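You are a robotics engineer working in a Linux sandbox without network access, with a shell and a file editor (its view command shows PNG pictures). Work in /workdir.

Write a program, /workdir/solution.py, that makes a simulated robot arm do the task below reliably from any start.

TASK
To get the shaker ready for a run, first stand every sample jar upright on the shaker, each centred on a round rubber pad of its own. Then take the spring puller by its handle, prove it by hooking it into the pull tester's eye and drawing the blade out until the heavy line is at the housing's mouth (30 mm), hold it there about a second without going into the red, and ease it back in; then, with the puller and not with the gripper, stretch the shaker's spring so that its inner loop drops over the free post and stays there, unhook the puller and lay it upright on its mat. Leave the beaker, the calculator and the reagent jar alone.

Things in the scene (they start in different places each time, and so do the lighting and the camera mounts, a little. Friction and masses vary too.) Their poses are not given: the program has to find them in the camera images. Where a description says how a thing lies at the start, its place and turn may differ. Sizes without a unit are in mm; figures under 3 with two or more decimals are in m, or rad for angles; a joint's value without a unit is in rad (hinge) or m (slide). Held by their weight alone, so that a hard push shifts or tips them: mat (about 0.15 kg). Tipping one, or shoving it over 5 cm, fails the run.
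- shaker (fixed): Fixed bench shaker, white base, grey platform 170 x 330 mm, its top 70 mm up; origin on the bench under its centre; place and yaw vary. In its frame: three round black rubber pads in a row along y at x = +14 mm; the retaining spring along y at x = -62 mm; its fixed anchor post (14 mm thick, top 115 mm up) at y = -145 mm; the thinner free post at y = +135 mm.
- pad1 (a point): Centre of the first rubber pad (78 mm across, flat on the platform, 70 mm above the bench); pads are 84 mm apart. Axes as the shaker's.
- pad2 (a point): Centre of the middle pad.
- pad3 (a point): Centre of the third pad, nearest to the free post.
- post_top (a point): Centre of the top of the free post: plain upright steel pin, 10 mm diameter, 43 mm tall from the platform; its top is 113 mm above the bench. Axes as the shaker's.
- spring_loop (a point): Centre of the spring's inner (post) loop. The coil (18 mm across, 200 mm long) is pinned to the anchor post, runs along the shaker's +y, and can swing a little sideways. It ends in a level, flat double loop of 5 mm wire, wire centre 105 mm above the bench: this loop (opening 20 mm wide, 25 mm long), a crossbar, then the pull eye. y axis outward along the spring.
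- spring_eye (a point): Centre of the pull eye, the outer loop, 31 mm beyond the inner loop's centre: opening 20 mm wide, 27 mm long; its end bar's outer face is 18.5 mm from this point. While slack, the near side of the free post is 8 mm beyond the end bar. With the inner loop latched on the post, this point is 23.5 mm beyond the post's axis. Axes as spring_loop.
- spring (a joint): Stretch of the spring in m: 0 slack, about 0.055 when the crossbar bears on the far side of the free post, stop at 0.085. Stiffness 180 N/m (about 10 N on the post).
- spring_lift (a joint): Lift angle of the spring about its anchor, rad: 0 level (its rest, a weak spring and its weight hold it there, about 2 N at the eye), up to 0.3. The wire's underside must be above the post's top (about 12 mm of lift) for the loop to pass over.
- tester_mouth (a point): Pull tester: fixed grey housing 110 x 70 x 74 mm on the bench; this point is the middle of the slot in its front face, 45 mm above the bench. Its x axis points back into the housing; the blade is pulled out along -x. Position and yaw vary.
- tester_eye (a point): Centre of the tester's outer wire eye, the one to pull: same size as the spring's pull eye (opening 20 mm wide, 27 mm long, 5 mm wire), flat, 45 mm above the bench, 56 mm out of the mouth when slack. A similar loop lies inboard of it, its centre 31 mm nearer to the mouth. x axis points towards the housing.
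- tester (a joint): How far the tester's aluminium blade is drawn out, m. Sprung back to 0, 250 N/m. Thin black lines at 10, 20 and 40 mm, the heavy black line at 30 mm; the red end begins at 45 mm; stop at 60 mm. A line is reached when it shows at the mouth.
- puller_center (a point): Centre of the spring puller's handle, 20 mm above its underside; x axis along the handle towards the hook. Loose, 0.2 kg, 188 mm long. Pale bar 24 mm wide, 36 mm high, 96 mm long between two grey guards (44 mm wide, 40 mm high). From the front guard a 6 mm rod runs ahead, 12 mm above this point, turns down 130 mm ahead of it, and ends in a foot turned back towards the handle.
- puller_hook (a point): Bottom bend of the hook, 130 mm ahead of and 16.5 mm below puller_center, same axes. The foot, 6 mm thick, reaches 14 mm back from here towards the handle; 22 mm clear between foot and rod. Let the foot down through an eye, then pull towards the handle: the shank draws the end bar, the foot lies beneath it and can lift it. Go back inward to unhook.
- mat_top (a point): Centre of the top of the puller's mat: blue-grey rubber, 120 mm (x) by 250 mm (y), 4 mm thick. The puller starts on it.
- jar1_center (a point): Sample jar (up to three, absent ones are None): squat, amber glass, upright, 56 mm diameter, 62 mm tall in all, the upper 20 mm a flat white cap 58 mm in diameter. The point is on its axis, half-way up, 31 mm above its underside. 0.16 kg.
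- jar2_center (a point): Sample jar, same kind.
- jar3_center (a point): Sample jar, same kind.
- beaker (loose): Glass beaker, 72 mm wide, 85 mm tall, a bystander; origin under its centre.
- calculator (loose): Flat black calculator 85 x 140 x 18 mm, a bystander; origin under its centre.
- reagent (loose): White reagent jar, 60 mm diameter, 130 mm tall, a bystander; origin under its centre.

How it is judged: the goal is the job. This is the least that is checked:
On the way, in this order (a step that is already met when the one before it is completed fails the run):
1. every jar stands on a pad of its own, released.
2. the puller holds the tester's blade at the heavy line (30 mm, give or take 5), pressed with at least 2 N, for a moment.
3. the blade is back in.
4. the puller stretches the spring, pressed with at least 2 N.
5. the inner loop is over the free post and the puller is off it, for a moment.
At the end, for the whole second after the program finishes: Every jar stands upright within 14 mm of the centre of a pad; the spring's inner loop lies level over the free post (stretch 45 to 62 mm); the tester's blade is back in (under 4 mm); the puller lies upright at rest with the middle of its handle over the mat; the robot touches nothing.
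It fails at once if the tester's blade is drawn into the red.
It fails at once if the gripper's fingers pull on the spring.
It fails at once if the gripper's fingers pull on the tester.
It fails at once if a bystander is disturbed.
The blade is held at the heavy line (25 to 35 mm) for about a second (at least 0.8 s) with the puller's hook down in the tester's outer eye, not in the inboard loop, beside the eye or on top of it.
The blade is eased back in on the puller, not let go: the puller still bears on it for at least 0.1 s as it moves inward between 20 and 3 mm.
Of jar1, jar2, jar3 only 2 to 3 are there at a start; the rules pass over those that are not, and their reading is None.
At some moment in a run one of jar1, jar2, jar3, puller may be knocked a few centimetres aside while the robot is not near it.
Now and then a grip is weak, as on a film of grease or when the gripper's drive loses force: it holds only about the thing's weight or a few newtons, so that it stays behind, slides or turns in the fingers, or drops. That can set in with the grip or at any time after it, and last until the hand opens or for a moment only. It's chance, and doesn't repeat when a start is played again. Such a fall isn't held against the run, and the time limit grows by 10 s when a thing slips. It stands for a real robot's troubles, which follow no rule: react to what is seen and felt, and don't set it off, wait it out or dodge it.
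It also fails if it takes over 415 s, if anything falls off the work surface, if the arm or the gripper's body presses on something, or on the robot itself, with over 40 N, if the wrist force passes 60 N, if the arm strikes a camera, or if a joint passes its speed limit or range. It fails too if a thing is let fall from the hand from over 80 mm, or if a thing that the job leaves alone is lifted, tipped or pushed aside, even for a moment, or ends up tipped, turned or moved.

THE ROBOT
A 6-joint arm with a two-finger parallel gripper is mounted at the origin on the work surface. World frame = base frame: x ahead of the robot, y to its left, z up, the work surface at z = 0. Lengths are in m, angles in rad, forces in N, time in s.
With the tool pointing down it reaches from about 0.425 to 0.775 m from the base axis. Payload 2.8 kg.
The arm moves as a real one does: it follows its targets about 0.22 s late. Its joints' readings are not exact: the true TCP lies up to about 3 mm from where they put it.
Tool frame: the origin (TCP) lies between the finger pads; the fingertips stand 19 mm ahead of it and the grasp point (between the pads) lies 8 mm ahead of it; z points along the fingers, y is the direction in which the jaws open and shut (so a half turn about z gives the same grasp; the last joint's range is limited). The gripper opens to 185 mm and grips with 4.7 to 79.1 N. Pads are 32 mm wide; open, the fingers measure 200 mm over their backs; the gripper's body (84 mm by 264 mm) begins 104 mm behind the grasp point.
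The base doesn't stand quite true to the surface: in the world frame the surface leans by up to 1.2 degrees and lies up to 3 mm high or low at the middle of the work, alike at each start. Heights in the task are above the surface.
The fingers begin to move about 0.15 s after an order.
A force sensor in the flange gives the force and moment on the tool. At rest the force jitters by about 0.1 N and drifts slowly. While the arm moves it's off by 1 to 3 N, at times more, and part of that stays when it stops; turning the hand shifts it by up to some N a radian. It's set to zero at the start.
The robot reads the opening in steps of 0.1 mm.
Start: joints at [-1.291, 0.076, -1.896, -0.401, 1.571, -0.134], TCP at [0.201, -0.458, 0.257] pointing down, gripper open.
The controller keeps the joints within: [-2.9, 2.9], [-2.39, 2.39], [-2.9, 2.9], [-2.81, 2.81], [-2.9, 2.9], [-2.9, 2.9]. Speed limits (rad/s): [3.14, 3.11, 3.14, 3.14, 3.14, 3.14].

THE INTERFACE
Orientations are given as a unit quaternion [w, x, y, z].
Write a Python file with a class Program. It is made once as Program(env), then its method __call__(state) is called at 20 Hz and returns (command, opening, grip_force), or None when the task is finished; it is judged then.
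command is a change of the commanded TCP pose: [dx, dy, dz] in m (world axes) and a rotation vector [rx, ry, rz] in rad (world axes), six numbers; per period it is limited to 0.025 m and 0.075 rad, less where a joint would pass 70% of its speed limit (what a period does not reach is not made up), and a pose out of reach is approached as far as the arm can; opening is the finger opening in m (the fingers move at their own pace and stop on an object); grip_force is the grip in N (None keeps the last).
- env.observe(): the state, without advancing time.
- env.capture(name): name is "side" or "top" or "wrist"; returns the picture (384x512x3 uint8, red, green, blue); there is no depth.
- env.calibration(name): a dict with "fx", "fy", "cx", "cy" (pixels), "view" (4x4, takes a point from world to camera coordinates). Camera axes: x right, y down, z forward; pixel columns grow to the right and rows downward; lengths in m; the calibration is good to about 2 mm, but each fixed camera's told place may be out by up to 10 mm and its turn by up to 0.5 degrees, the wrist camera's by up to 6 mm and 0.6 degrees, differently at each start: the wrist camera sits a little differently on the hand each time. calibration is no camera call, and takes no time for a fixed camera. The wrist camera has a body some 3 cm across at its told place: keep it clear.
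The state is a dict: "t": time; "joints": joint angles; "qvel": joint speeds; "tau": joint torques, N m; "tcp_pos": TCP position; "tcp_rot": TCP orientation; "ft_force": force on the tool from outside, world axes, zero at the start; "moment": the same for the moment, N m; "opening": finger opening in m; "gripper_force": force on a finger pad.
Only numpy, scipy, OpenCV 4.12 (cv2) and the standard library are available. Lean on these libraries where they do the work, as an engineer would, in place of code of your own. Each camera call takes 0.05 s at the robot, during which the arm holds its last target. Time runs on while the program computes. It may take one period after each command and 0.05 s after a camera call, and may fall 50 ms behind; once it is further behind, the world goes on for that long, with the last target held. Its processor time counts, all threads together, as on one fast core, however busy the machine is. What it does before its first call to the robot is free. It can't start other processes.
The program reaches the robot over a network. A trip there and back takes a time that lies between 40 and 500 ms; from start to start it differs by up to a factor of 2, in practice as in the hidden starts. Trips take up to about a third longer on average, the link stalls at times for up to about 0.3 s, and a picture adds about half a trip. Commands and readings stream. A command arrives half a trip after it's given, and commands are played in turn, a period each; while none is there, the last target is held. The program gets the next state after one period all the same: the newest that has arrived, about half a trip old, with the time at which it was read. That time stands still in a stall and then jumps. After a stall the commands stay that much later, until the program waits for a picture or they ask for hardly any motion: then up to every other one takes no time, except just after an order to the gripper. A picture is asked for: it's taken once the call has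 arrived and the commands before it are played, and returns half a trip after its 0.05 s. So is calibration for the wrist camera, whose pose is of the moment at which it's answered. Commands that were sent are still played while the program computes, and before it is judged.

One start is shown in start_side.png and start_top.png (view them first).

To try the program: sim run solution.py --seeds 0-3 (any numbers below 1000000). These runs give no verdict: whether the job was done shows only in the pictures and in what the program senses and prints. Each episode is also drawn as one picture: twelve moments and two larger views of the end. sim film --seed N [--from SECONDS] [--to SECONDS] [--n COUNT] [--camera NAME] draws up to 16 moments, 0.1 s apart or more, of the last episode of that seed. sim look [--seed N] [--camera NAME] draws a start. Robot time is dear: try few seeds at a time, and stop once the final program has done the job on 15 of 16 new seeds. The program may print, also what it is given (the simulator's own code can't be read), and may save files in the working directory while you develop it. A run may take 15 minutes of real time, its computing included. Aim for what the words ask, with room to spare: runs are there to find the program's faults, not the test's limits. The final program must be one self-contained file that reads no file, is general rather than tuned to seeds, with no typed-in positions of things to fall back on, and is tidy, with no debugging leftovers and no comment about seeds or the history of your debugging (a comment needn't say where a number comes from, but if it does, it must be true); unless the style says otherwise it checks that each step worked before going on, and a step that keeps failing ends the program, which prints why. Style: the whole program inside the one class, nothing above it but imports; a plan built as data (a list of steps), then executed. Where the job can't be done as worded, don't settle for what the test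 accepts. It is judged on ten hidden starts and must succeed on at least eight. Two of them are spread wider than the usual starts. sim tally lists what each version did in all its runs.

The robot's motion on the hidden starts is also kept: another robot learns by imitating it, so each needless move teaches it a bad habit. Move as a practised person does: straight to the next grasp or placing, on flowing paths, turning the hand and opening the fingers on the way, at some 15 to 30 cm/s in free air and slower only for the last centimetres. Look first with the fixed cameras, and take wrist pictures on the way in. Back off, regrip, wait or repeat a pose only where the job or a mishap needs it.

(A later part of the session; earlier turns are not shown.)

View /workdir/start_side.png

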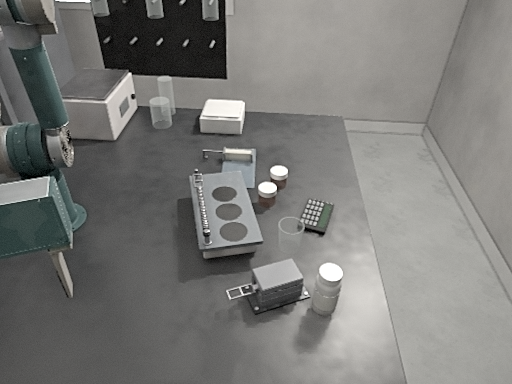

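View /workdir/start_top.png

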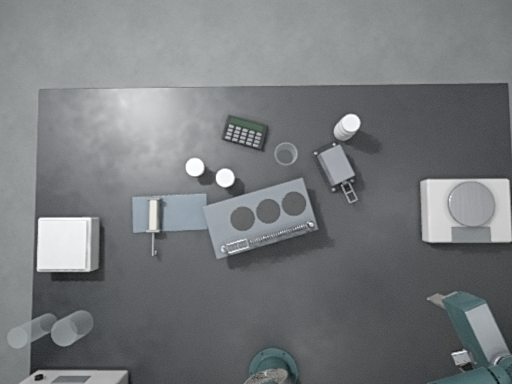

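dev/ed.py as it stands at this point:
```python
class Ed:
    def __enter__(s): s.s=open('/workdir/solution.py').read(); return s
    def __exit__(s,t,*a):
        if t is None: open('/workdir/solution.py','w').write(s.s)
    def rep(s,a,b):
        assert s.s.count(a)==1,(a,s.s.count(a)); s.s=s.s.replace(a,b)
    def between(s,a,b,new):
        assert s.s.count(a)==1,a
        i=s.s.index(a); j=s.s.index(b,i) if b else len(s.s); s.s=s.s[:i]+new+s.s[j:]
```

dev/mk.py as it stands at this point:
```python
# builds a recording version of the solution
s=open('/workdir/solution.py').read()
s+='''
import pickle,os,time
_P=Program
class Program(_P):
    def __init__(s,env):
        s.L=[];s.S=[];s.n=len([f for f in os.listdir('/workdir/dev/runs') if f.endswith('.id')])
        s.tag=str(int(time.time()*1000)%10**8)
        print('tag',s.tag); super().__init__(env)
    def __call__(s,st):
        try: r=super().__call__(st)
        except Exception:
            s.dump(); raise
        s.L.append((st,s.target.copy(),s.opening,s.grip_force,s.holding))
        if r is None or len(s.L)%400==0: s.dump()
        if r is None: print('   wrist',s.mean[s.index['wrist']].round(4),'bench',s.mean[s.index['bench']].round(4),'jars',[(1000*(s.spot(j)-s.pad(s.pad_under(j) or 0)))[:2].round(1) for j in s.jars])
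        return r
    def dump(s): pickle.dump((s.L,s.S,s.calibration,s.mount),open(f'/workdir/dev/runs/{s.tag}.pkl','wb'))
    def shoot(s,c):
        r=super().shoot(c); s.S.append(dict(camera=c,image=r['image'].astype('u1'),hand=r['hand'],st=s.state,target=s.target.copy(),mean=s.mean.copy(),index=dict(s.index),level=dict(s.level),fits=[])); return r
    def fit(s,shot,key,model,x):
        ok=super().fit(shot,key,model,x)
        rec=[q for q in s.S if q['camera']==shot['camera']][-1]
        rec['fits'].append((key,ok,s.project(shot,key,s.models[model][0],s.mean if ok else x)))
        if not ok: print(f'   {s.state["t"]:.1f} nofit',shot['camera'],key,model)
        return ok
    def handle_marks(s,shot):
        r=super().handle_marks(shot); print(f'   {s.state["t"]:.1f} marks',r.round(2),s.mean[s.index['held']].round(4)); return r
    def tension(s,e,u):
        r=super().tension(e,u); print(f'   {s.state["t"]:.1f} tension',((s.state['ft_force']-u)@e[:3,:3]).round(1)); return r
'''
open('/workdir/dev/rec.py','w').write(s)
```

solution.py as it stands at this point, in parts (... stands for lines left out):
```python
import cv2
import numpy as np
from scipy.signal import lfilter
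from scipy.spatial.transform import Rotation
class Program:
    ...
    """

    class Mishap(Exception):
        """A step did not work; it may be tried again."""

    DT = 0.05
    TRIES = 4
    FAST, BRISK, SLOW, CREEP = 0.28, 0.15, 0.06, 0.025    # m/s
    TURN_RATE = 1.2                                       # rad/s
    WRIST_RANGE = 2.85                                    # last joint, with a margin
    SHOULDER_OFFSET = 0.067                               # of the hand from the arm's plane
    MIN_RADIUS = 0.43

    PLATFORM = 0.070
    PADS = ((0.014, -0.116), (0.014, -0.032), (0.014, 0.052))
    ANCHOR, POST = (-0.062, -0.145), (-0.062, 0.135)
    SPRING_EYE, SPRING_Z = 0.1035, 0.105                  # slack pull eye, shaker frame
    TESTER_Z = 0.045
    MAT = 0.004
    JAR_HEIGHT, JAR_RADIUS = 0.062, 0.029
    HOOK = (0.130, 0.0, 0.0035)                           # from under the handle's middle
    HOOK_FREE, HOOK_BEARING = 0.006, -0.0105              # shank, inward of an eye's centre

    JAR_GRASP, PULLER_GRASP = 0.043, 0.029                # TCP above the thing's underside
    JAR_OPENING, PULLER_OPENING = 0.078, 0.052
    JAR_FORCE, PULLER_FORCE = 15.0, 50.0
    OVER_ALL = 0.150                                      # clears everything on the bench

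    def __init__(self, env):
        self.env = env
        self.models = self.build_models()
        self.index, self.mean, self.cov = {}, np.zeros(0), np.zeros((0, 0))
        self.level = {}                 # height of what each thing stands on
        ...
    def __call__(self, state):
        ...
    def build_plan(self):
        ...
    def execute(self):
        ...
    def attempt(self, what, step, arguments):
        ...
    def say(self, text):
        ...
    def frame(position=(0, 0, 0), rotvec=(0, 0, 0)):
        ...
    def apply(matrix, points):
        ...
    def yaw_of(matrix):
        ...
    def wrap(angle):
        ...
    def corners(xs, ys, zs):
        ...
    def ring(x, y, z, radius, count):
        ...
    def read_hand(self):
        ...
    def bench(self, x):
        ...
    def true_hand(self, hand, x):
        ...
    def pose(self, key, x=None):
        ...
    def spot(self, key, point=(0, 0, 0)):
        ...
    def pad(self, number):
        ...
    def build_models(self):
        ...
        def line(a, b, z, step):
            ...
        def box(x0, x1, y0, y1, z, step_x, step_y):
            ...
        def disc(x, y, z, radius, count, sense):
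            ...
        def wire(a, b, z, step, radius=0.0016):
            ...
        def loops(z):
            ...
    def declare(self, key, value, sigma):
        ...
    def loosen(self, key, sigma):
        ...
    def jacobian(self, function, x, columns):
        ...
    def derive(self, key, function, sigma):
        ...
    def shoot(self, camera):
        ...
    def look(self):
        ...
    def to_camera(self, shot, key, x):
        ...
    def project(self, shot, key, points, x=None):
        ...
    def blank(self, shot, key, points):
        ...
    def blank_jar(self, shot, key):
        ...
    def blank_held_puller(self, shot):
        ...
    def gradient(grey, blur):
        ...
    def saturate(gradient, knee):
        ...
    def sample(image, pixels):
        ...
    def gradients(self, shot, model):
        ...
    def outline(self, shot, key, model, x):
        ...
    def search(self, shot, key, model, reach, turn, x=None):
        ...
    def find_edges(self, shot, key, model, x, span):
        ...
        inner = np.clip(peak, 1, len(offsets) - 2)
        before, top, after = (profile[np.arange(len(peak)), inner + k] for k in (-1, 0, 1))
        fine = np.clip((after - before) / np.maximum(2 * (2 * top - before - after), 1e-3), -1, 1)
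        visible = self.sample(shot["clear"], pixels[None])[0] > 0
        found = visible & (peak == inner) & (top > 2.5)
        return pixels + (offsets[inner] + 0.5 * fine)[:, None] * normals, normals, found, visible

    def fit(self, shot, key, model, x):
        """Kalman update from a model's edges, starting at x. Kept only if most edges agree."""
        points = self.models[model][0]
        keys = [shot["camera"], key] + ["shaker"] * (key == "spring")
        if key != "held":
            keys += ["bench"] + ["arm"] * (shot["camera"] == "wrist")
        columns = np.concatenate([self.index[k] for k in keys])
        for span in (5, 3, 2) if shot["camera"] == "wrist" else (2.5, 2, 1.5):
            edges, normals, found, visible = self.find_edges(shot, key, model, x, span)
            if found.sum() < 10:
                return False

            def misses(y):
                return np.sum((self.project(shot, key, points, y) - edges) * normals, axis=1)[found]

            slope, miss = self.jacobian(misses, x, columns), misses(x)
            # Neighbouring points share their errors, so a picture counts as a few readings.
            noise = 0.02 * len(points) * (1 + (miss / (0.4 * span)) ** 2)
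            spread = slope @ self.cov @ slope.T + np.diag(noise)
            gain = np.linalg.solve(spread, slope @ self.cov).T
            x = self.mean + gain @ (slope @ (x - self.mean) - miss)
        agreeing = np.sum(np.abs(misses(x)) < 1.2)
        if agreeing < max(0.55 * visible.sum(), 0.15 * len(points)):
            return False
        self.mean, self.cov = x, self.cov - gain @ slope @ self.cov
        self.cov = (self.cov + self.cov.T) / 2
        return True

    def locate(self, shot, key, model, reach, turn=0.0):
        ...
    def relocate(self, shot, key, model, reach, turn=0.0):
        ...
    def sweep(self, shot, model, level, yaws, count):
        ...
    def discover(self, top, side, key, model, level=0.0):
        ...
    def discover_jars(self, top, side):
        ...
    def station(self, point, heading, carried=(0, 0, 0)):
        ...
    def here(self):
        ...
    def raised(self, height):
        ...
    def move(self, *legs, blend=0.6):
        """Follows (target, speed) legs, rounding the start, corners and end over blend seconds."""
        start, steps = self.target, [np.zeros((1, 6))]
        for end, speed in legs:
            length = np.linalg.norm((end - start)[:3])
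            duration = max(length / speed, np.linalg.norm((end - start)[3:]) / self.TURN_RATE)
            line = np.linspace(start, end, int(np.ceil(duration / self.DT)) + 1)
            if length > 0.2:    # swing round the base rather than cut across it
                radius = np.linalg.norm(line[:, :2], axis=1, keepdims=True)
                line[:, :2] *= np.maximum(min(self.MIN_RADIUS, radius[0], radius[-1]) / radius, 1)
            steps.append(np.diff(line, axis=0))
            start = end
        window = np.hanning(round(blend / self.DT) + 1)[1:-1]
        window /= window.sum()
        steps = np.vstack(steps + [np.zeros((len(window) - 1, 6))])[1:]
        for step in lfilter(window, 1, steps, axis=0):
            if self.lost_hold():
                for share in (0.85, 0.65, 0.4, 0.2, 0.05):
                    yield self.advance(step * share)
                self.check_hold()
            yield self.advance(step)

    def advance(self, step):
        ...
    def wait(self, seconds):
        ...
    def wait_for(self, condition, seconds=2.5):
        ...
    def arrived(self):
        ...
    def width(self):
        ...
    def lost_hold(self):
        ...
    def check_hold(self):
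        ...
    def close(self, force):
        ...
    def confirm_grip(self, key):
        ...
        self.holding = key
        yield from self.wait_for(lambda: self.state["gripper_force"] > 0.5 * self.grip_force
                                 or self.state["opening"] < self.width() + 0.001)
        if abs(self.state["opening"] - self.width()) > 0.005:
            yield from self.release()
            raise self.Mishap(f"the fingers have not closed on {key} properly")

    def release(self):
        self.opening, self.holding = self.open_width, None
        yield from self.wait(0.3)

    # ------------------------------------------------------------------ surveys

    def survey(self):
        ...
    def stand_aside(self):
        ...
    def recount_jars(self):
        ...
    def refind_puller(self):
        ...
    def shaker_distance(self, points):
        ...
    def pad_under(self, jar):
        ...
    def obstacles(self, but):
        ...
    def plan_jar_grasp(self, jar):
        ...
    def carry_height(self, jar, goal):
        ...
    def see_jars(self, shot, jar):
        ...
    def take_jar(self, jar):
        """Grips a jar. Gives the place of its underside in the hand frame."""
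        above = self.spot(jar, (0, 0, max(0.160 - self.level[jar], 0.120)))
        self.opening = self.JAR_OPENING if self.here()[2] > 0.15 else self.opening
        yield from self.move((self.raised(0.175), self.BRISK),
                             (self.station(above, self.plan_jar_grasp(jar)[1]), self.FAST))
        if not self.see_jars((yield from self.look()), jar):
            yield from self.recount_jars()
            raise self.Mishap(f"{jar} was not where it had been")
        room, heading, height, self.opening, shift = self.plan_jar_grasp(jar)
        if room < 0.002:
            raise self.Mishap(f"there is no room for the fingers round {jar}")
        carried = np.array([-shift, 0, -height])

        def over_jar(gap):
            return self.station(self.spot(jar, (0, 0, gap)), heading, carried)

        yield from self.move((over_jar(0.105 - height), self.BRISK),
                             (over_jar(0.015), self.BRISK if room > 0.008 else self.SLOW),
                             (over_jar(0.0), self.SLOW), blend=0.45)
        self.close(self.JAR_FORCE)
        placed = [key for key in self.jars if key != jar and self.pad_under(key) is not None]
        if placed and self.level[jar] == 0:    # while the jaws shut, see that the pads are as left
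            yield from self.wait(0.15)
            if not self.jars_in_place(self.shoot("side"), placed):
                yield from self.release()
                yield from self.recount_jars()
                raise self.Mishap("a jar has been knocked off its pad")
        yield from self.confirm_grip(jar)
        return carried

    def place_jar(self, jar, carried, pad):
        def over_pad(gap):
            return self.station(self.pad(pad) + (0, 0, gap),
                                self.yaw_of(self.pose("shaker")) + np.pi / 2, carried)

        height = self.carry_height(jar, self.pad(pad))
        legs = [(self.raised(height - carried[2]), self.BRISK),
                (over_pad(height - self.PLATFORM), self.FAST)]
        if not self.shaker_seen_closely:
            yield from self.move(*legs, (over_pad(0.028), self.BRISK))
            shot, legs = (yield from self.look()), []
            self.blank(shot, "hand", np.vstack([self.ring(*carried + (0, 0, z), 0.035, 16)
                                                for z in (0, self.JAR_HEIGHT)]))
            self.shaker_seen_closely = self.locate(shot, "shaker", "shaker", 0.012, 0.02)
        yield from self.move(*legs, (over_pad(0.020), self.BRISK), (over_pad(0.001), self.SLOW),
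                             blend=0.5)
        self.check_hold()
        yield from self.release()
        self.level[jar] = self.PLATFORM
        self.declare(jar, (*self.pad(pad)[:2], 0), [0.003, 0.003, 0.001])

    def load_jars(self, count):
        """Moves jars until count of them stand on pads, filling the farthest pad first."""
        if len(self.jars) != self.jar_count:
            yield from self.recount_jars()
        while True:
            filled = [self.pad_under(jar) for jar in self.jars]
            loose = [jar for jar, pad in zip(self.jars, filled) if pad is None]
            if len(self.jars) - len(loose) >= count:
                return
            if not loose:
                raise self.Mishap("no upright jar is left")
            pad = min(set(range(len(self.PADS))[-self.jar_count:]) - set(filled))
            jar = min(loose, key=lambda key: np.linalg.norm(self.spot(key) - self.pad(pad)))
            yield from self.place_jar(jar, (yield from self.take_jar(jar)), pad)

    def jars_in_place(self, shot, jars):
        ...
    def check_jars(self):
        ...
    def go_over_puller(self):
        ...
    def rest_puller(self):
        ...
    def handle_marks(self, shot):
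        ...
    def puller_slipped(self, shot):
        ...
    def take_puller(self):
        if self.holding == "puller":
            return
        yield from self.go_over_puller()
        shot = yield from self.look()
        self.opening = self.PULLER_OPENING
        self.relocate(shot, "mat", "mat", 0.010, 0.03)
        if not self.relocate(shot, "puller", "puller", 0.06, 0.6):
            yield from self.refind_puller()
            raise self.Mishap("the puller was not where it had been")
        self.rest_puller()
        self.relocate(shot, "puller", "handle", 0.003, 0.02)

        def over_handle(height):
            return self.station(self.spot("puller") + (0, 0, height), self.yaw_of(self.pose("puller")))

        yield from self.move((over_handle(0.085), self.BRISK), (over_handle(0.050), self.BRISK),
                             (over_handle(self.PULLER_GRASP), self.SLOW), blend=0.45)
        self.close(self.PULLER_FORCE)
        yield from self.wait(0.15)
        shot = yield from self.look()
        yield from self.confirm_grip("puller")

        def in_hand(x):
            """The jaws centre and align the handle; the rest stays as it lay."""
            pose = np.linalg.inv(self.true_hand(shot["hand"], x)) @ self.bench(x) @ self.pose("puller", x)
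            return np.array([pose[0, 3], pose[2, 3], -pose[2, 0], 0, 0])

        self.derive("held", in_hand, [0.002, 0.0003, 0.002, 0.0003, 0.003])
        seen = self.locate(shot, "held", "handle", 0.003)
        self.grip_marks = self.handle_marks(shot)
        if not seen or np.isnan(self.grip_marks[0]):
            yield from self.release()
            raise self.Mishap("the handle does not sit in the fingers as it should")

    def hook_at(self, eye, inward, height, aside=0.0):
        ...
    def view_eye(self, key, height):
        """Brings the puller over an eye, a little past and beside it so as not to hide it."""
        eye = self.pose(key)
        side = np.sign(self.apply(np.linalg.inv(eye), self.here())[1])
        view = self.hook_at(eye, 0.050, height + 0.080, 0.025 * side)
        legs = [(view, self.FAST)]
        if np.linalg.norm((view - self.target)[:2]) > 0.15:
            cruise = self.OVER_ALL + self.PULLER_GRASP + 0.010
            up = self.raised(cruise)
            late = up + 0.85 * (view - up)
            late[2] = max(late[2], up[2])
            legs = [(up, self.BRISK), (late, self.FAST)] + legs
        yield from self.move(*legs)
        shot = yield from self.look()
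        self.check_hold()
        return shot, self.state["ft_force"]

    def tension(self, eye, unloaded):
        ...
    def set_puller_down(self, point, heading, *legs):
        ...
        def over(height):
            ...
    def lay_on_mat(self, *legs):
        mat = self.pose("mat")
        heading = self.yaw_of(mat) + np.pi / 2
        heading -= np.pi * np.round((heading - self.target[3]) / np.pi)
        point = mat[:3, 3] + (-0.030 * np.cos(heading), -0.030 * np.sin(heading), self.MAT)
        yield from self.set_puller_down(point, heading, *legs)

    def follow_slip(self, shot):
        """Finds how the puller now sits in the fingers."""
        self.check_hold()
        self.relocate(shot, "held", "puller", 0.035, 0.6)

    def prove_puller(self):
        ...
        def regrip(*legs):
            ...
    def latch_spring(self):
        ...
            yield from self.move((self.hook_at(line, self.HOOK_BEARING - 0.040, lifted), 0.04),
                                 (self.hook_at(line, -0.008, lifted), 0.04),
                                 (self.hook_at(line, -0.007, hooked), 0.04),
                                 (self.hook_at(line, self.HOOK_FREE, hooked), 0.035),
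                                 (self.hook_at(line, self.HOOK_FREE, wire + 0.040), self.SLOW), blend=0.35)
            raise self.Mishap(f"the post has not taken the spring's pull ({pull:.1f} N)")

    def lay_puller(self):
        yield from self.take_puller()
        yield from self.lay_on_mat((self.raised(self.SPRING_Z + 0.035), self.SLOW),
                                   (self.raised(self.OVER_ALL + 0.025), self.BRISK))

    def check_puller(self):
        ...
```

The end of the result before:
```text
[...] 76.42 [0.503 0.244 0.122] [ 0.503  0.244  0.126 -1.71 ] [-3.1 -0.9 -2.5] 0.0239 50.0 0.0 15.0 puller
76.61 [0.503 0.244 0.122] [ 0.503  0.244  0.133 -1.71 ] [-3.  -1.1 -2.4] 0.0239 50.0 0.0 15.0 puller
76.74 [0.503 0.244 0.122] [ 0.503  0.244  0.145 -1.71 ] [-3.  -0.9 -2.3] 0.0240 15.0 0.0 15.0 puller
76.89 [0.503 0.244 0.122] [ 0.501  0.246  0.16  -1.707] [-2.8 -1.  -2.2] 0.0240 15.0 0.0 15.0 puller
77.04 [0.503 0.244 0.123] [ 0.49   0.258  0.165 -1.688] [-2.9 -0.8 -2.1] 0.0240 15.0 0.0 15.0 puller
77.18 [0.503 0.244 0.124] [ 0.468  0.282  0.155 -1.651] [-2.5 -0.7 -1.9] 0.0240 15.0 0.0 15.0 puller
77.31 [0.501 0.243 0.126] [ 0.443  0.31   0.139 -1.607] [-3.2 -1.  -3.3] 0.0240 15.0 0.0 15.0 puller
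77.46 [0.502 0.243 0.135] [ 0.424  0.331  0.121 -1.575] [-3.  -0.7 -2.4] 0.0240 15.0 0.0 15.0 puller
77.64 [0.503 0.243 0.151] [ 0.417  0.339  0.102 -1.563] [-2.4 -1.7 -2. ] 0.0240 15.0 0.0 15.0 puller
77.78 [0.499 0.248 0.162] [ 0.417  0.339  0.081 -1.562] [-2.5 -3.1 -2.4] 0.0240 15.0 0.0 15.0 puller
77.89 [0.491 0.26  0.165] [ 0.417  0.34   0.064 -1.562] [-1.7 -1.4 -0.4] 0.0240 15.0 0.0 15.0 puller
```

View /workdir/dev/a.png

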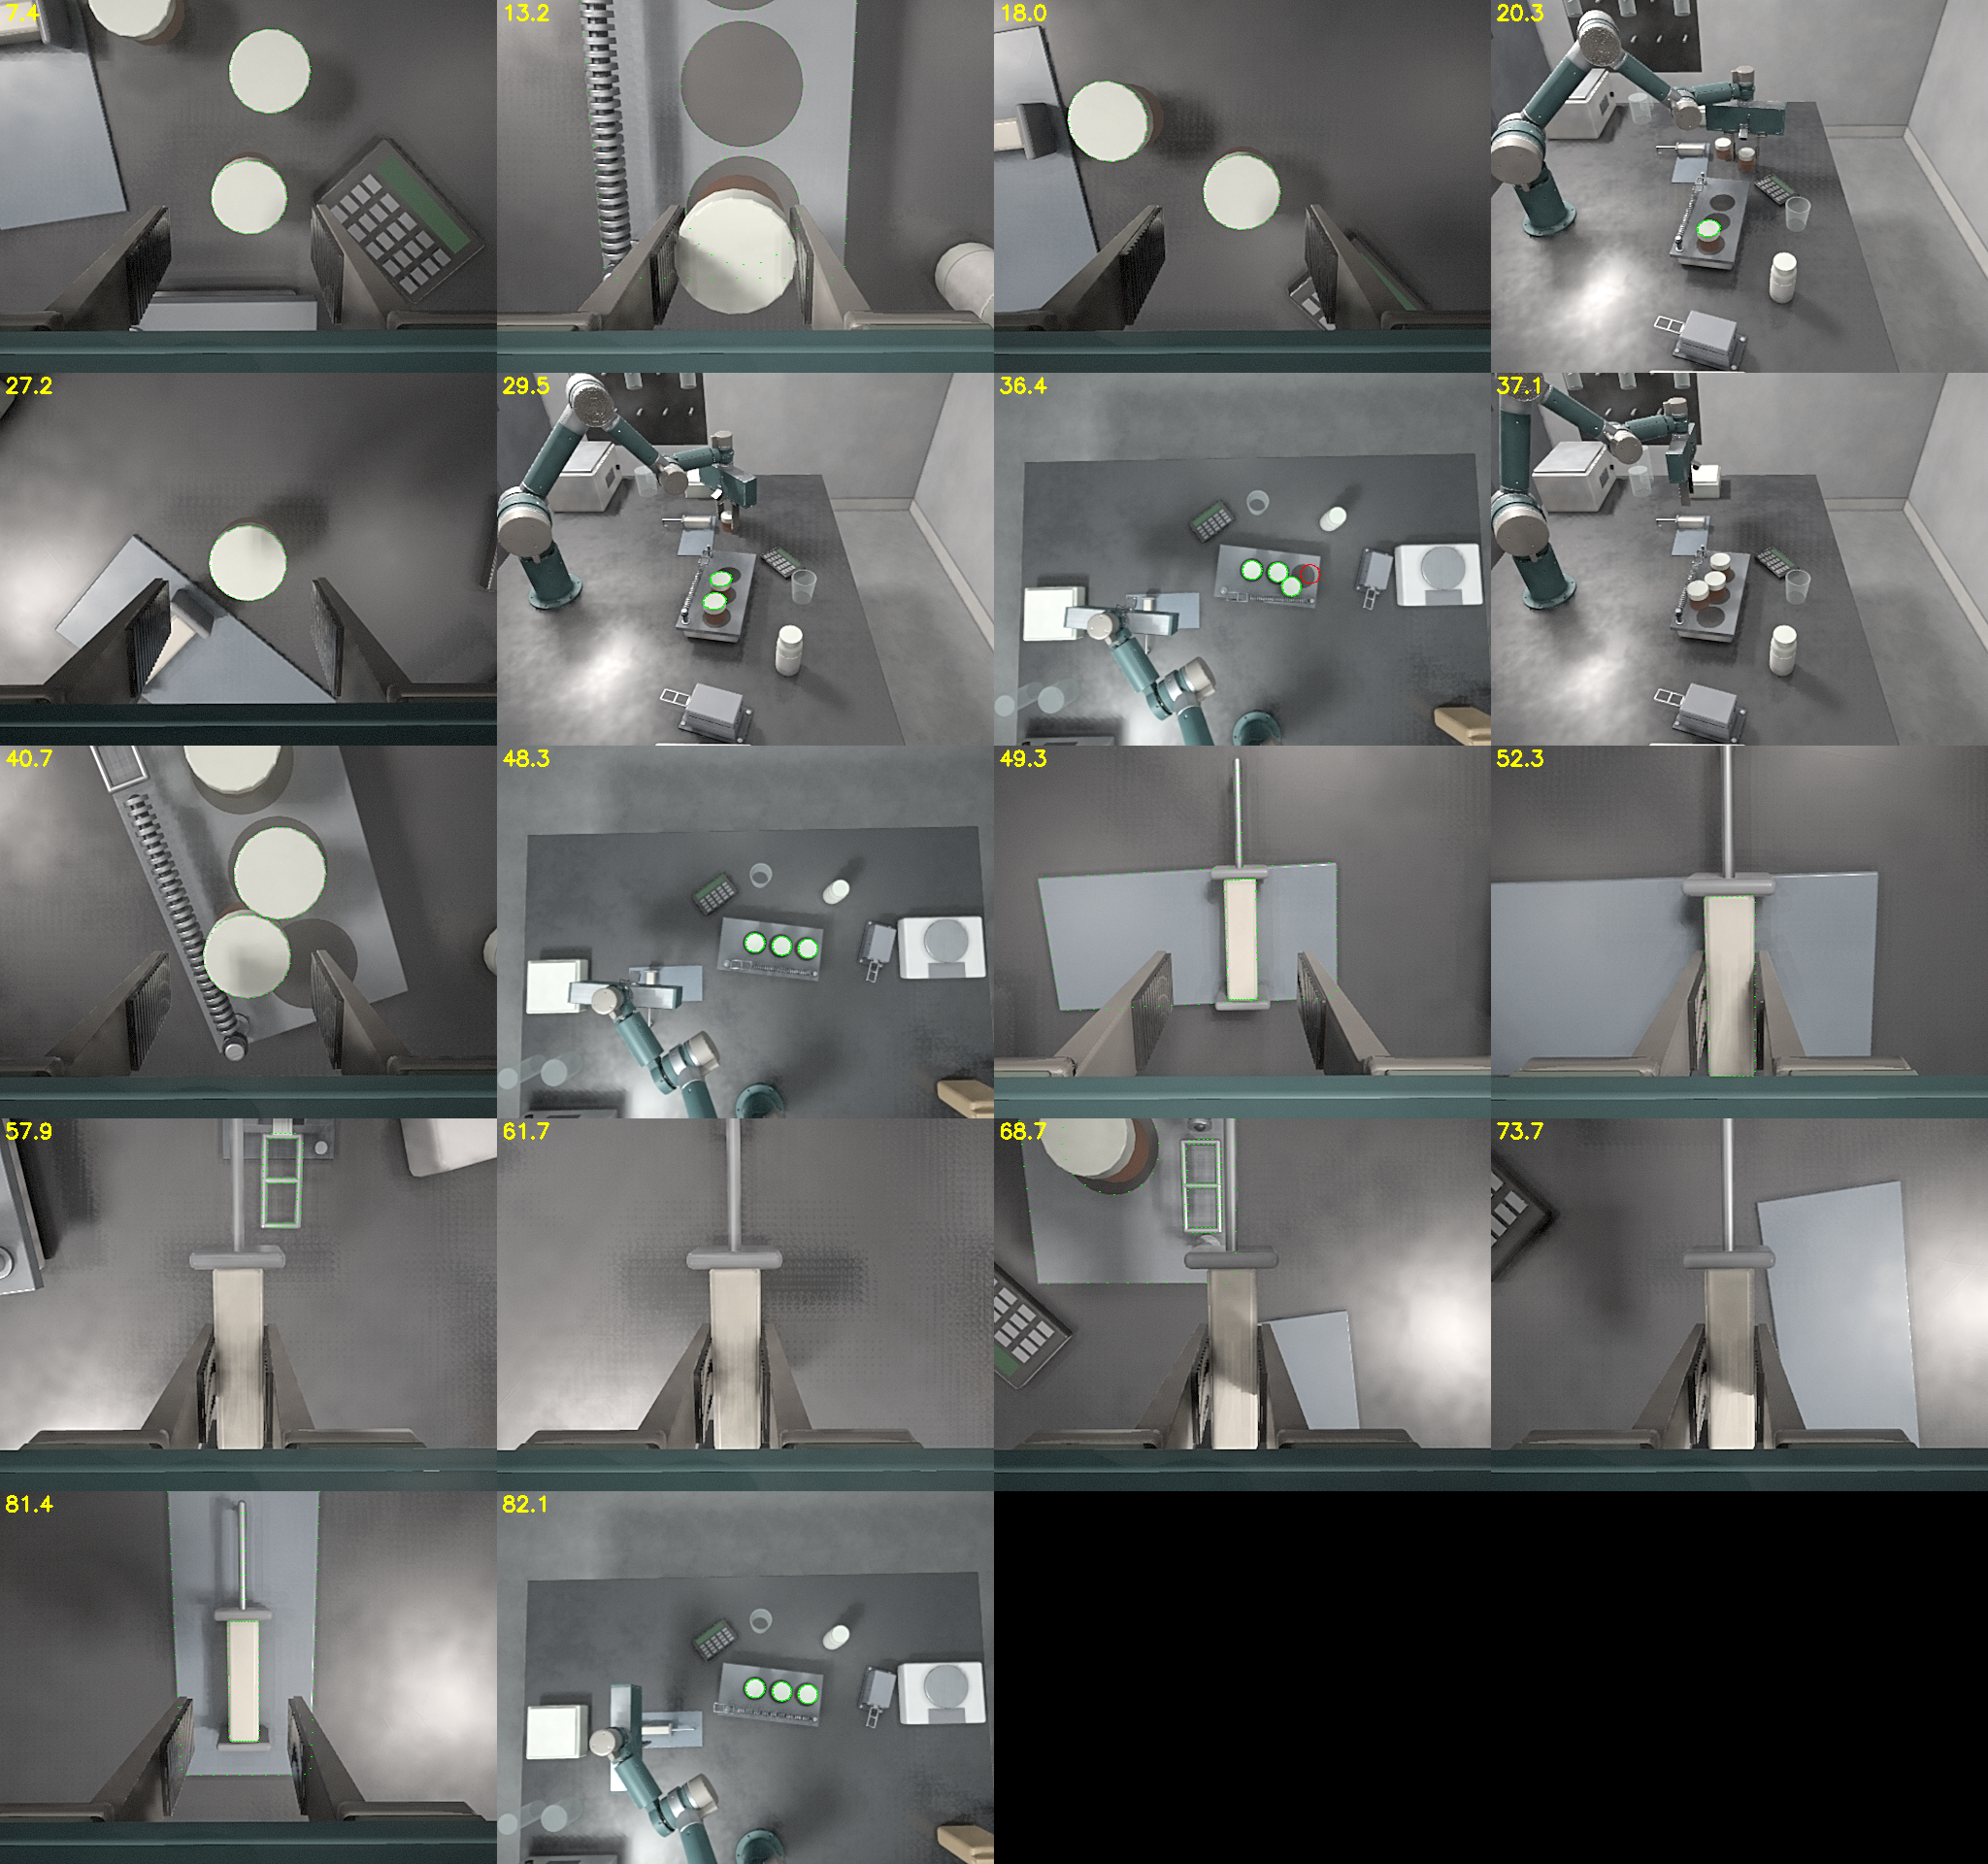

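```bash
cd /workdir/dev; python3 - <<'E'
from ed import Ed
with Ed() as e:
    e.rep("    JAR_FORCE, PULLER_FORCE = 15.0, 50.0\n","""    LIGHT, FIRM = 15.0, 50.0                              # grips; a light one gives way if pushed
""")
    e.s=e.s.replace("JAR_FORCE","LIGHT").replace("PULLER_FORCE","FIRM")
    e.rep("    MIN_RADIUS = 0.43\n","    MIN_RADIUS = 0.43\n    ARM_GIVE = 0.00022                                    # m/N\n")
    e.rep("    TESTER_Z = 0.045\n","    SPRING_RATE, LATCHED = 180.0, 0.055\n    TESTER_Z, TESTER_RATE, HEAVY_LINE = 0.045, 250.0, 0.030\n")
    e.between("        def in_hand(x):","        seen = self.locate",'''        self.note_grip("puller", shot["hand"], [0.002, 0.0003, 0.002, 0.0003, 0.003])
''')
    e.rep('''    def release(self):''','''    def note_grip(self, key, hand, sigma):
        """Estimates a thing's pose in the hand: the jaws centre and align it, the rest is as it lay."""
        def in_hand(x):
            pose = np.linalg.inv(self.true_hand(hand, x)) @ self.bench(x) @ self.pose(key, x)
            return np.array([pose[0, 3], pose[2, 3], -pose[2, 0], 0, 0])

        self.derive("held", in_hand, sigma)

    def release(self):''')
    e.rep('''        """Grips a jar. Gives the place of its underside in the hand frame."""
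''','')
    e.rep('''        return carried

    def place_jar(self, jar, carried, pad):
        def over_pad(gap):
            return self.station(self.pad(pad) + (0, 0, gap),
                                self.yaw_of(self.pose("shaker")) + np.pi / 2, carried)
''','''        self.note_grip(jar, self.read_hand(), [0.0007, 0.0005, 0.002, 0.0003, 0.001])

    def place_jar(self, jar, pad):
        depth = self.spot("held")[2]

        def over_pad(gap):
            return self.station(self.pad(pad) + (0, 0, gap),
                                self.yaw_of(self.pose("shaker")) + np.pi / 2,
                                (*self.spot("held")[:2], depth))
''')
    e.rep("height - carried[2]","height - depth")
    e.rep('''            self.blank(shot, "hand", np.vstack([self.ring(*carried + (0, 0, z), 0.035, 16)
                                                for z in (0, self.JAR_HEIGHT)]))
''','''            self.check_hold()
            self.see_held_jar(shot)
''')
    e.rep('''    def place_jar''','''    def see_held_jar(self, shot):
        """The jaws centre the jar, so its cap shows how the camera sits on the hand."""
        edges = self.search(shot, "wrist", "jar", 0.008, 0.0, of="held")[1]
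        self.fit(shot, "held", "jar", edges)
        self.blank_jar(shot, "held")

    def place_jar''')
    e.rep('''    def see_held_jar(self, shot):
        """The jaws centre the jar, so its cap shows how the camera sits on the hand."""
        edges = self.search(shot, "wrist", "jar", 0.008, 0.0, of="held")[1]
        self.fit(shot, "held", "jar", edges)
        self.blank_jar(shot, "held")

''','')
    e.rep('''            self.see_held_jar(shot)
''','''            # The jaws centre the jar, so its cap shows how the camera sits on the hand.
            self.fit(shot, "held", "jar", self.mean, (14, 5, 2))
            self.blank_jar(shot, "held")
''')
    e.rep("def fit(self, shot, key, model, x):","def fit(self, shot, key, model, x, spans=None):")
    e.rep('''for span in (5, 3, 2) if shot["camera"] == "wrist" else (2.5, 2, 1.5):''','''for span in spans or ((5, 3, 2) if shot["camera"] == "wrist" else (2.5, 2, 1.5)):''')
    e.rep('''            yield from self.place_jar(jar, (yield from self.take_jar(jar)), pad)
''','''            yield from self.take_jar(jar)
            yield from self.place_jar(jar, pad)
''')
    e.rep('''        seen = self.locate(shot, "held", "handle", 0.003)''','''        seen = self.fit(shot, "held", "handle", self.mean, (10, 4, 2))''')
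    e.between("    def follow_slip","    def lay_puller",'''    def back_out(self, eye, wire, *legs):
        """Unhooks a puller that may have slid or tilted in the fingers.

        With a light grip the eye's crossbar pushes it back to where it was held.
        """
        self.grip_force = self.LIGHT
        hooked = wire - self.HOOK_DEPTH
        yield from self.move(*legs, (self.hook_at(eye, -self.HOOK_BEARING, hooked), self.CREEP),
                             (self.hook_at(eye, self.HOOK_FREE + 0.001, hooked + 0.005), self.CREEP),
                             (self.hook_at(eye, self.HOOK_FREE + 0.001, wire + 0.050), self.SLOW),
                             blend=0.35)

    def prove_puller(self):
        yield from self.take_puller()
        shot, unloaded = yield from self.view_eye("tester", self.TESTER_Z)

        def lay_by_tester():
            yield from self.set_puller_down(self.spot("tester", (-0.180, 0, 0)),
                                            self.yaw_of(self.pose("tester")))

        if self.puller_slipped(shot):
            yield from lay_by_tester()
            raise self.Mishap("the puller has slipped in the fingers")
        self.blank_held_puller(shot)
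        if not self.relocate(shot, "tester", "eye", 0.014, 0.06):
            raise self.Mishap("the tester's eye is not to be seen")
        eye, wire = self.pose("tester"), self.TESTER_Z
        hooked = wire - self.HOOK_DEPTH
        drawn = self.HOOK_BEARING - self.HEAVY_LINE * (1 + self.TESTER_RATE * self.ARM_GIVE)
        yield from self.move((self.hook_at(eye, self.HOOK_FREE, wire + 0.025), self.BRISK),
                             (self.hook_at(eye, self.HOOK_FREE, hooked), self.HOOKING),
                             (self.hook_at(eye, drawn, hooked), self.HOOKING), blend=0.4)
        since = self.state["t"]
        shot = yield from self.look()
        pull = self.tension(eye, unloaded)
        if self.puller_slipped(shot) or pull < 0.55 * self.TESTER_RATE * self.HEAVY_LINE:
            yield from self.back_out(eye, wire)
            yield from lay_by_tester()
            raise self.Mishap(f"the blade was not held at the line ({pull:.1f} N)")
        yield from self.wait(1.1 - (self.state["t"] - since))
        self.grip_force = 1.4 * self.LIGHT
        yield from self.move((self.hook_at(eye, self.HOOK_BEARING, hooked), self.CREEP),
                             (self.hook_at(eye, self.HOOK_FREE, hooked), self.HOOKING), blend=0.4)

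    def latch_spring(self):
        yield from self.take_puller()
        self.grip_force = self.FIRM
        shot, unloaded = yield from self.view_eye("spring", self.SPRING_Z)
        if self.puller_slipped(shot):
            yield from self.lay_on_mat()
            raise self.Mishap("the puller has slipped in the fingers")
        self.blank_held_puller(shot)
        for jar in self.jars:
            self.blank_jar(shot, jar)
        self.locate(shot, "shaker", "shaker", 0.005)
        self.declare("spring", np.zeros(3), [0.005, 0.0003, 1e-4])
        if not self.locate(shot, "spring", "spring", 0.012):
            raise self.Mishap("the spring's eye is not to be seen")
        eye, wire = self.pose("spring"), self.SPRING_Z
        line = self.pose("shaker") @ self.frame((self.ANCHOR[0], self.SPRING_EYE, 0), (0, 0, -np.pi / 2))
        hooked, lifted = wire - self.HOOK_DEPTH, wire + 0.021
        under_bar = -0.007      # the foot carries the end bar here, and is still clear of the post
        drawn = self.HOOK_BEARING - (self.LATCHED + 0.007) * (1 + self.SPRING_RATE * self.ARM_GIVE)
        yield from self.move((self.hook_at(eye, self.HOOK_FREE, wire + 0.030), self.BRISK),
                             (self.hook_at(eye, self.HOOK_FREE, hooked), self.HOOKING),
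                             (self.hook_at(eye, under_bar, hooked), 0.035),
                             (self.hook_at(eye, under_bar - 0.001, lifted), self.HOOKING), blend=0.35)
        # A puller that tilts under the spring's weight would be dragged against the post.
        if self.puller_slipped((yield from self.look())):
            yield from self.back_out(eye, wire, (self.hook_at(eye, under_bar, hooked), self.HOOKING))
            yield from self.lay_on_mat()
            raise self.Mishap("the puller has tilted under the spring")
        free = self.hook_at(line, self.HOOK_FREE - self.LATCHED, hooked)
        yield from self.move((self.hook_at(line, drawn, lifted), self.SLOW),
                             (self.hook_at(line, drawn, hooked), self.HOOKING), blend=0.35)
        stretched = self.tension(line, unloaded)
        yield from self.move((free, 0.035), blend=0.35)
        yield from self.wait_for(self.arrived)
        left = self.tension(line, unloaded)
        if stretched < 4.5 or left > 4.0:
            yield from self.move((self.hook_at(line, self.HOOK_BEARING - 0.045, hooked), self.HOOKING),
                                 (self.hook_at(line, self.HOOK_BEARING - 0.045, lifted), self.HOOKING),
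                                 blend=0.35)
            yield from self.back_out(line, wire, (self.hook_at(line, under_bar, lifted), self.HOOKING),
                                     (self.hook_at(line, under_bar, hooked), self.HOOKING))
            yield from self.lay_on_mat()
            raise self.Mishap(f"the post has not taken the spring ({stretched:.1f} N, then {left:.1f} N)")

''')
    e.rep("FAST, BRISK, SLOW, CREEP = 0.28, 0.15, 0.06, 0.025    # m/s","FAST, BRISK, SLOW, HOOKING, CREEP = 0.28, 0.15, 0.06, 0.045, 0.025    # m/s")
    e.rep("    JAR_GRASP, PULLER","    HOOK_DEPTH = 0.012                                    # foot, below the eye's wire\n\n    JAR_GRASP, PULLER")
    e.rep("eye's centre\n\n    HOOK_DEPTH","eye's centre\n    HOOK_DEPTH")
    e.rep('''            legs = [(up, self.BRISK), (late, self.FAST)] + legs
''','''            legs = [(self.raised(self.here()[2] + 0.022), self.SLOW), (up, self.BRISK),
                    (late, self.FAST)] + legs
''')
E
sed -i 's/def fit(s,shot,key,model,x):/def fit(s,shot,key,model,x,spans=None):/; s/super().fit(shot,key,model,x)/super().fit(shot,key,model,x,spans)/' mk.py
cd ..; python3 dev/mk.py; time sim run dev/rec.py --seeds 2-7
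```

```text
seed 2: ran (71.68 s, 1.73 s of it while the program computed)
  peaks (forces smoothed over 0.04 s; joint_speed as a share of its limit): {'wrist_N': 12.29, 'joint_speed': 0.5}
  printed:
    tag 23069357
       40.1 marks [-1.07 -1.37] [-0.0015 -0.0318 -0.0056  0.0001 -0.0004]
       45.9 marks [-0.54 -1.42] [-0.0015 -0.0318 -0.0056  0.0001 -0.0004]
       49.8 tension [ 7.7 -1.4 -2.9]
       49.8 marks [-0.48 -1.4 ] [-0.0013 -0.0313 -0.0053  0.0001 -0.0004]
       56.2 marks [-2.36 -1.38] [-0.0013 -0.0313 -0.0053  0.0001 -0.0004]
       60.2 marks [-2.12 -1.34] [-0.0008 -0.0307 -0.0064  0.0002  0.0003]
       62.3 tension [11.4  0.3 -2.7]
       64.0 tension [ 0.2  0.2 -0.5]
      70.1 s  done
       wrist [ 0.002   0.0018  0.0027 -0.0054  0.0028  0.0034 -0.     -0.0126] bench [-0.0011  0.0081  0.0076] jars [array([-1.4, -0.9]), array([-0.8, -0.8]), array([-1.4, -1.1])]
seed 3: ran (81.41 s, 2.28 s of it while the program computed)
  peaks (forces smoothed over 0.04 s; joint_speed as a share of its limit): {'wrist_N': 12.19, 'joint_speed': 0.47}
  printed:
    tag 23069357
       13.4 nofit wrist held jar
       37.2 nofit wrist puller puller
      42.2 s  take the puller: the puller was not where it had been
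       48.9 marks [-0.49 -5.28] [ 0.0025 -0.0296  0.0254 -0.      0.0005]
       55.0 marks [ 1.25 -5.64] [ 0.0025 -0.0296  0.0254 -0.      0.0005]
       59.0 tension [ 7.7 -0.1 -1.4]
       59.0 marks [ 1.44 -5.68] [ 0.0025 -0.0294  0.0256 -0.      0.0005]
       65.5 marks [-0.31 -5.38] [ 0.0025 -0.0294  0.0256 -0.      0.0005]
       69.5 marks [-0.02 -5.33] [ 0.0021 -0.0294  0.0267  0.      0.0008]
       71.7 tension [10.2  0.  -2.2]
       73.4 tension [0.  0.4 0.3]
      79.8 s  done
       wrist [ 0.0017 -0.001   0.0005 -0.0051 -0.0029 -0.0026 -0.0003 -0.0111] bench [-0.0005  0.0082  0.0126] jars [array([ 1.9, -1.4]), array([ 2.1, -1.1]), array([ 2.4, -2.9])]
seed 4: ran (60.88 s, 1.62 s of it while the program computed)
  peaks (forces smoothed over 0.04 s; joint_speed as a share of its limit): {'wrist_N': 12.18, 'joint_speed': 0.46}
  printed:
    tag 23069357
       12.9 nofit wrist held jar
       29.7 marks [-0.16 -0.46] [-0.     -0.031   0.     -0.      0.0004]
       35.3 marks [-0.99 -0.48] [-0.     -0.031   0.     -0.      0.0004]
       39.2 tension [ 7.9  0.3 -1.2]
       39.2 marks [-1.1  -0.46] [ 0.0001 -0.0306 -0.0002 -0.      0.0004]
       45.6 marks [-0.05 -0.32] [ 0.0001 -0.0306 -0.0002 -0.      0.0004]
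       49.6 marks [ 0.02 -0.35] [ 0.0015 -0.0306 -0.0003 -0.      0.0003]
       51.7 tension [11.7  0.3 -2.4]
       53.4 tension [-0.   0.3  0.3]
      59.4 s  done
       wrist [ 0.001  -0.0016  0.0056  0.0018 -0.0004 -0.0052  0.0001  0.0034] bench [-0.0029  0.0115  0.0038] jars [array([-1.6, -0.8]), array([-1.6,  0.2])]
seed 5: ran (74.67 s, 2.13 s of it while the program computed)
  peaks (forces smoothed over 0.04 s; joint_speed as a share of its limit): {'wrist_N': 12.06, 'joint_speed': 0.48}
  printed:
    tag 23069357
       12.4 nofit wrist held jar
       38.1 nofit wrist held handle
       38.1 marks [-0.76   nan] [ 0.0004 -0.0295  0.0003  0.      0.    ]
      38.4 s  take the puller: the handle does not sit in the fingers as it should
       43.6 marks [0.03  nan] [ 0.0014 -0.03    0.0006 -0.     -0.0007]
       49.5 marks [-0.24   nan] [ 0.0014 -0.03    0.0006 -0.     -0.0007]
       53.3 tension [ 8.2  0.5 -1.7]
       53.3 marks [-0.17   nan] [ 0.0012 -0.0301  0.0007 -0.     -0.0007]
       59.8 marks [-0.84   nan] [ 0.0012 -0.0301  0.0007 -0.     -0.0007]
       63.6 marks [-0.52   nan] [-0.0009 -0.0299 -0.0001 -0.     -0.0007]
       65.7 tension [12.5 -0.3 -2.4]
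       67.3 tension [ 0.2  0.1 -0.4]
      73.0 s  done
       wrist [ 0.002  -0.0048  0.0018  0.0009  0.0033  0.0017 -0.0008 -0.0001] bench [-0.0016  0.0113 -0.0027] jars [array([0.9, 0.2]), array([ 0.6, -1.1]), array([1.1, 0.5])]
seed 6: ran (59.4 s, 1.65 s of it while the program computed)
  peaks (forces smoothed over 0.04 s; joint_speed as a share of its limit): {'wrist_N': 5.79, 'joint_speed': 0.23}
  printed:
    tag 23113817
       12.9 nofit wrist held jar
       19.6 nofit side jar 2 jar
      24.9 s  load jar 2: a jar has been knocked off its pad
      35.8 s  load jar 2: a jar has been knocked off its pad
      46.7 s  load jar 2: a jar has been knocked off its pad
      57.7 s  load jar 2: a jar has been knocked off its pad
      57.7 s  stopped: could not load jar 2
       wrist [ 0.0003 -0.0005  0.0005  0.0041 -0.0006 -0.0017 -0.0002  0.0054] bench [ 0.0002  0.008  -0.0011] jars [array([154.4, 419.6]), array([ 1.8, -7.7])]
seed 7: stopped at 83.94 s: the force at the wrist passed 60 N (83.94 s, 2.38 s of it while the program computed)
  peaks (forces smoothed over 0.04 s; joint_speed as a share of its limit): {'wrist_N': 60.19, 'joint_speed': 0.37}
  printed:
    tag 23124500
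       14.4 nofit wrist held jar
       31.4 nofit side jar 3 jar
      36.5 s  load jar 3: a jar has been knocked off its pad
       68.4 marks [-2.01 -4.14] [ 0.0013 -0.0304  0.0009  0.      0.0013]
       74.2 marks [ 0.42 -4.37] [ 0.0013 -0.0304  0.0009  0.      0.0013]
      76.5 s  prove the puller: the puller has slipped in the fingers
       79.2 nofit wrist mat mat
       82.6 marks [-0.79 -3.34] [ 0.0003 -0.0325 -0.0019  0.      0.0008]
seed 2 drawn, picture: /workdir/pics/film_21_2.png
seed 3 drawn, picture: /workdir/pics/film_21_3.png
seed 4 drawn, picture: /workdir/pics/film_21_4.png
seed 5 drawn, picture: /workdir/pics/film_21_5.png
seed 6 drawn, picture: /workdir/pics/film_21_6.png
seed 7 drawn, picture: /workdir/pics/film_21_7.png
6 run

real	1m57.128s
user	0m0.032s
sys	0m0.005s
```

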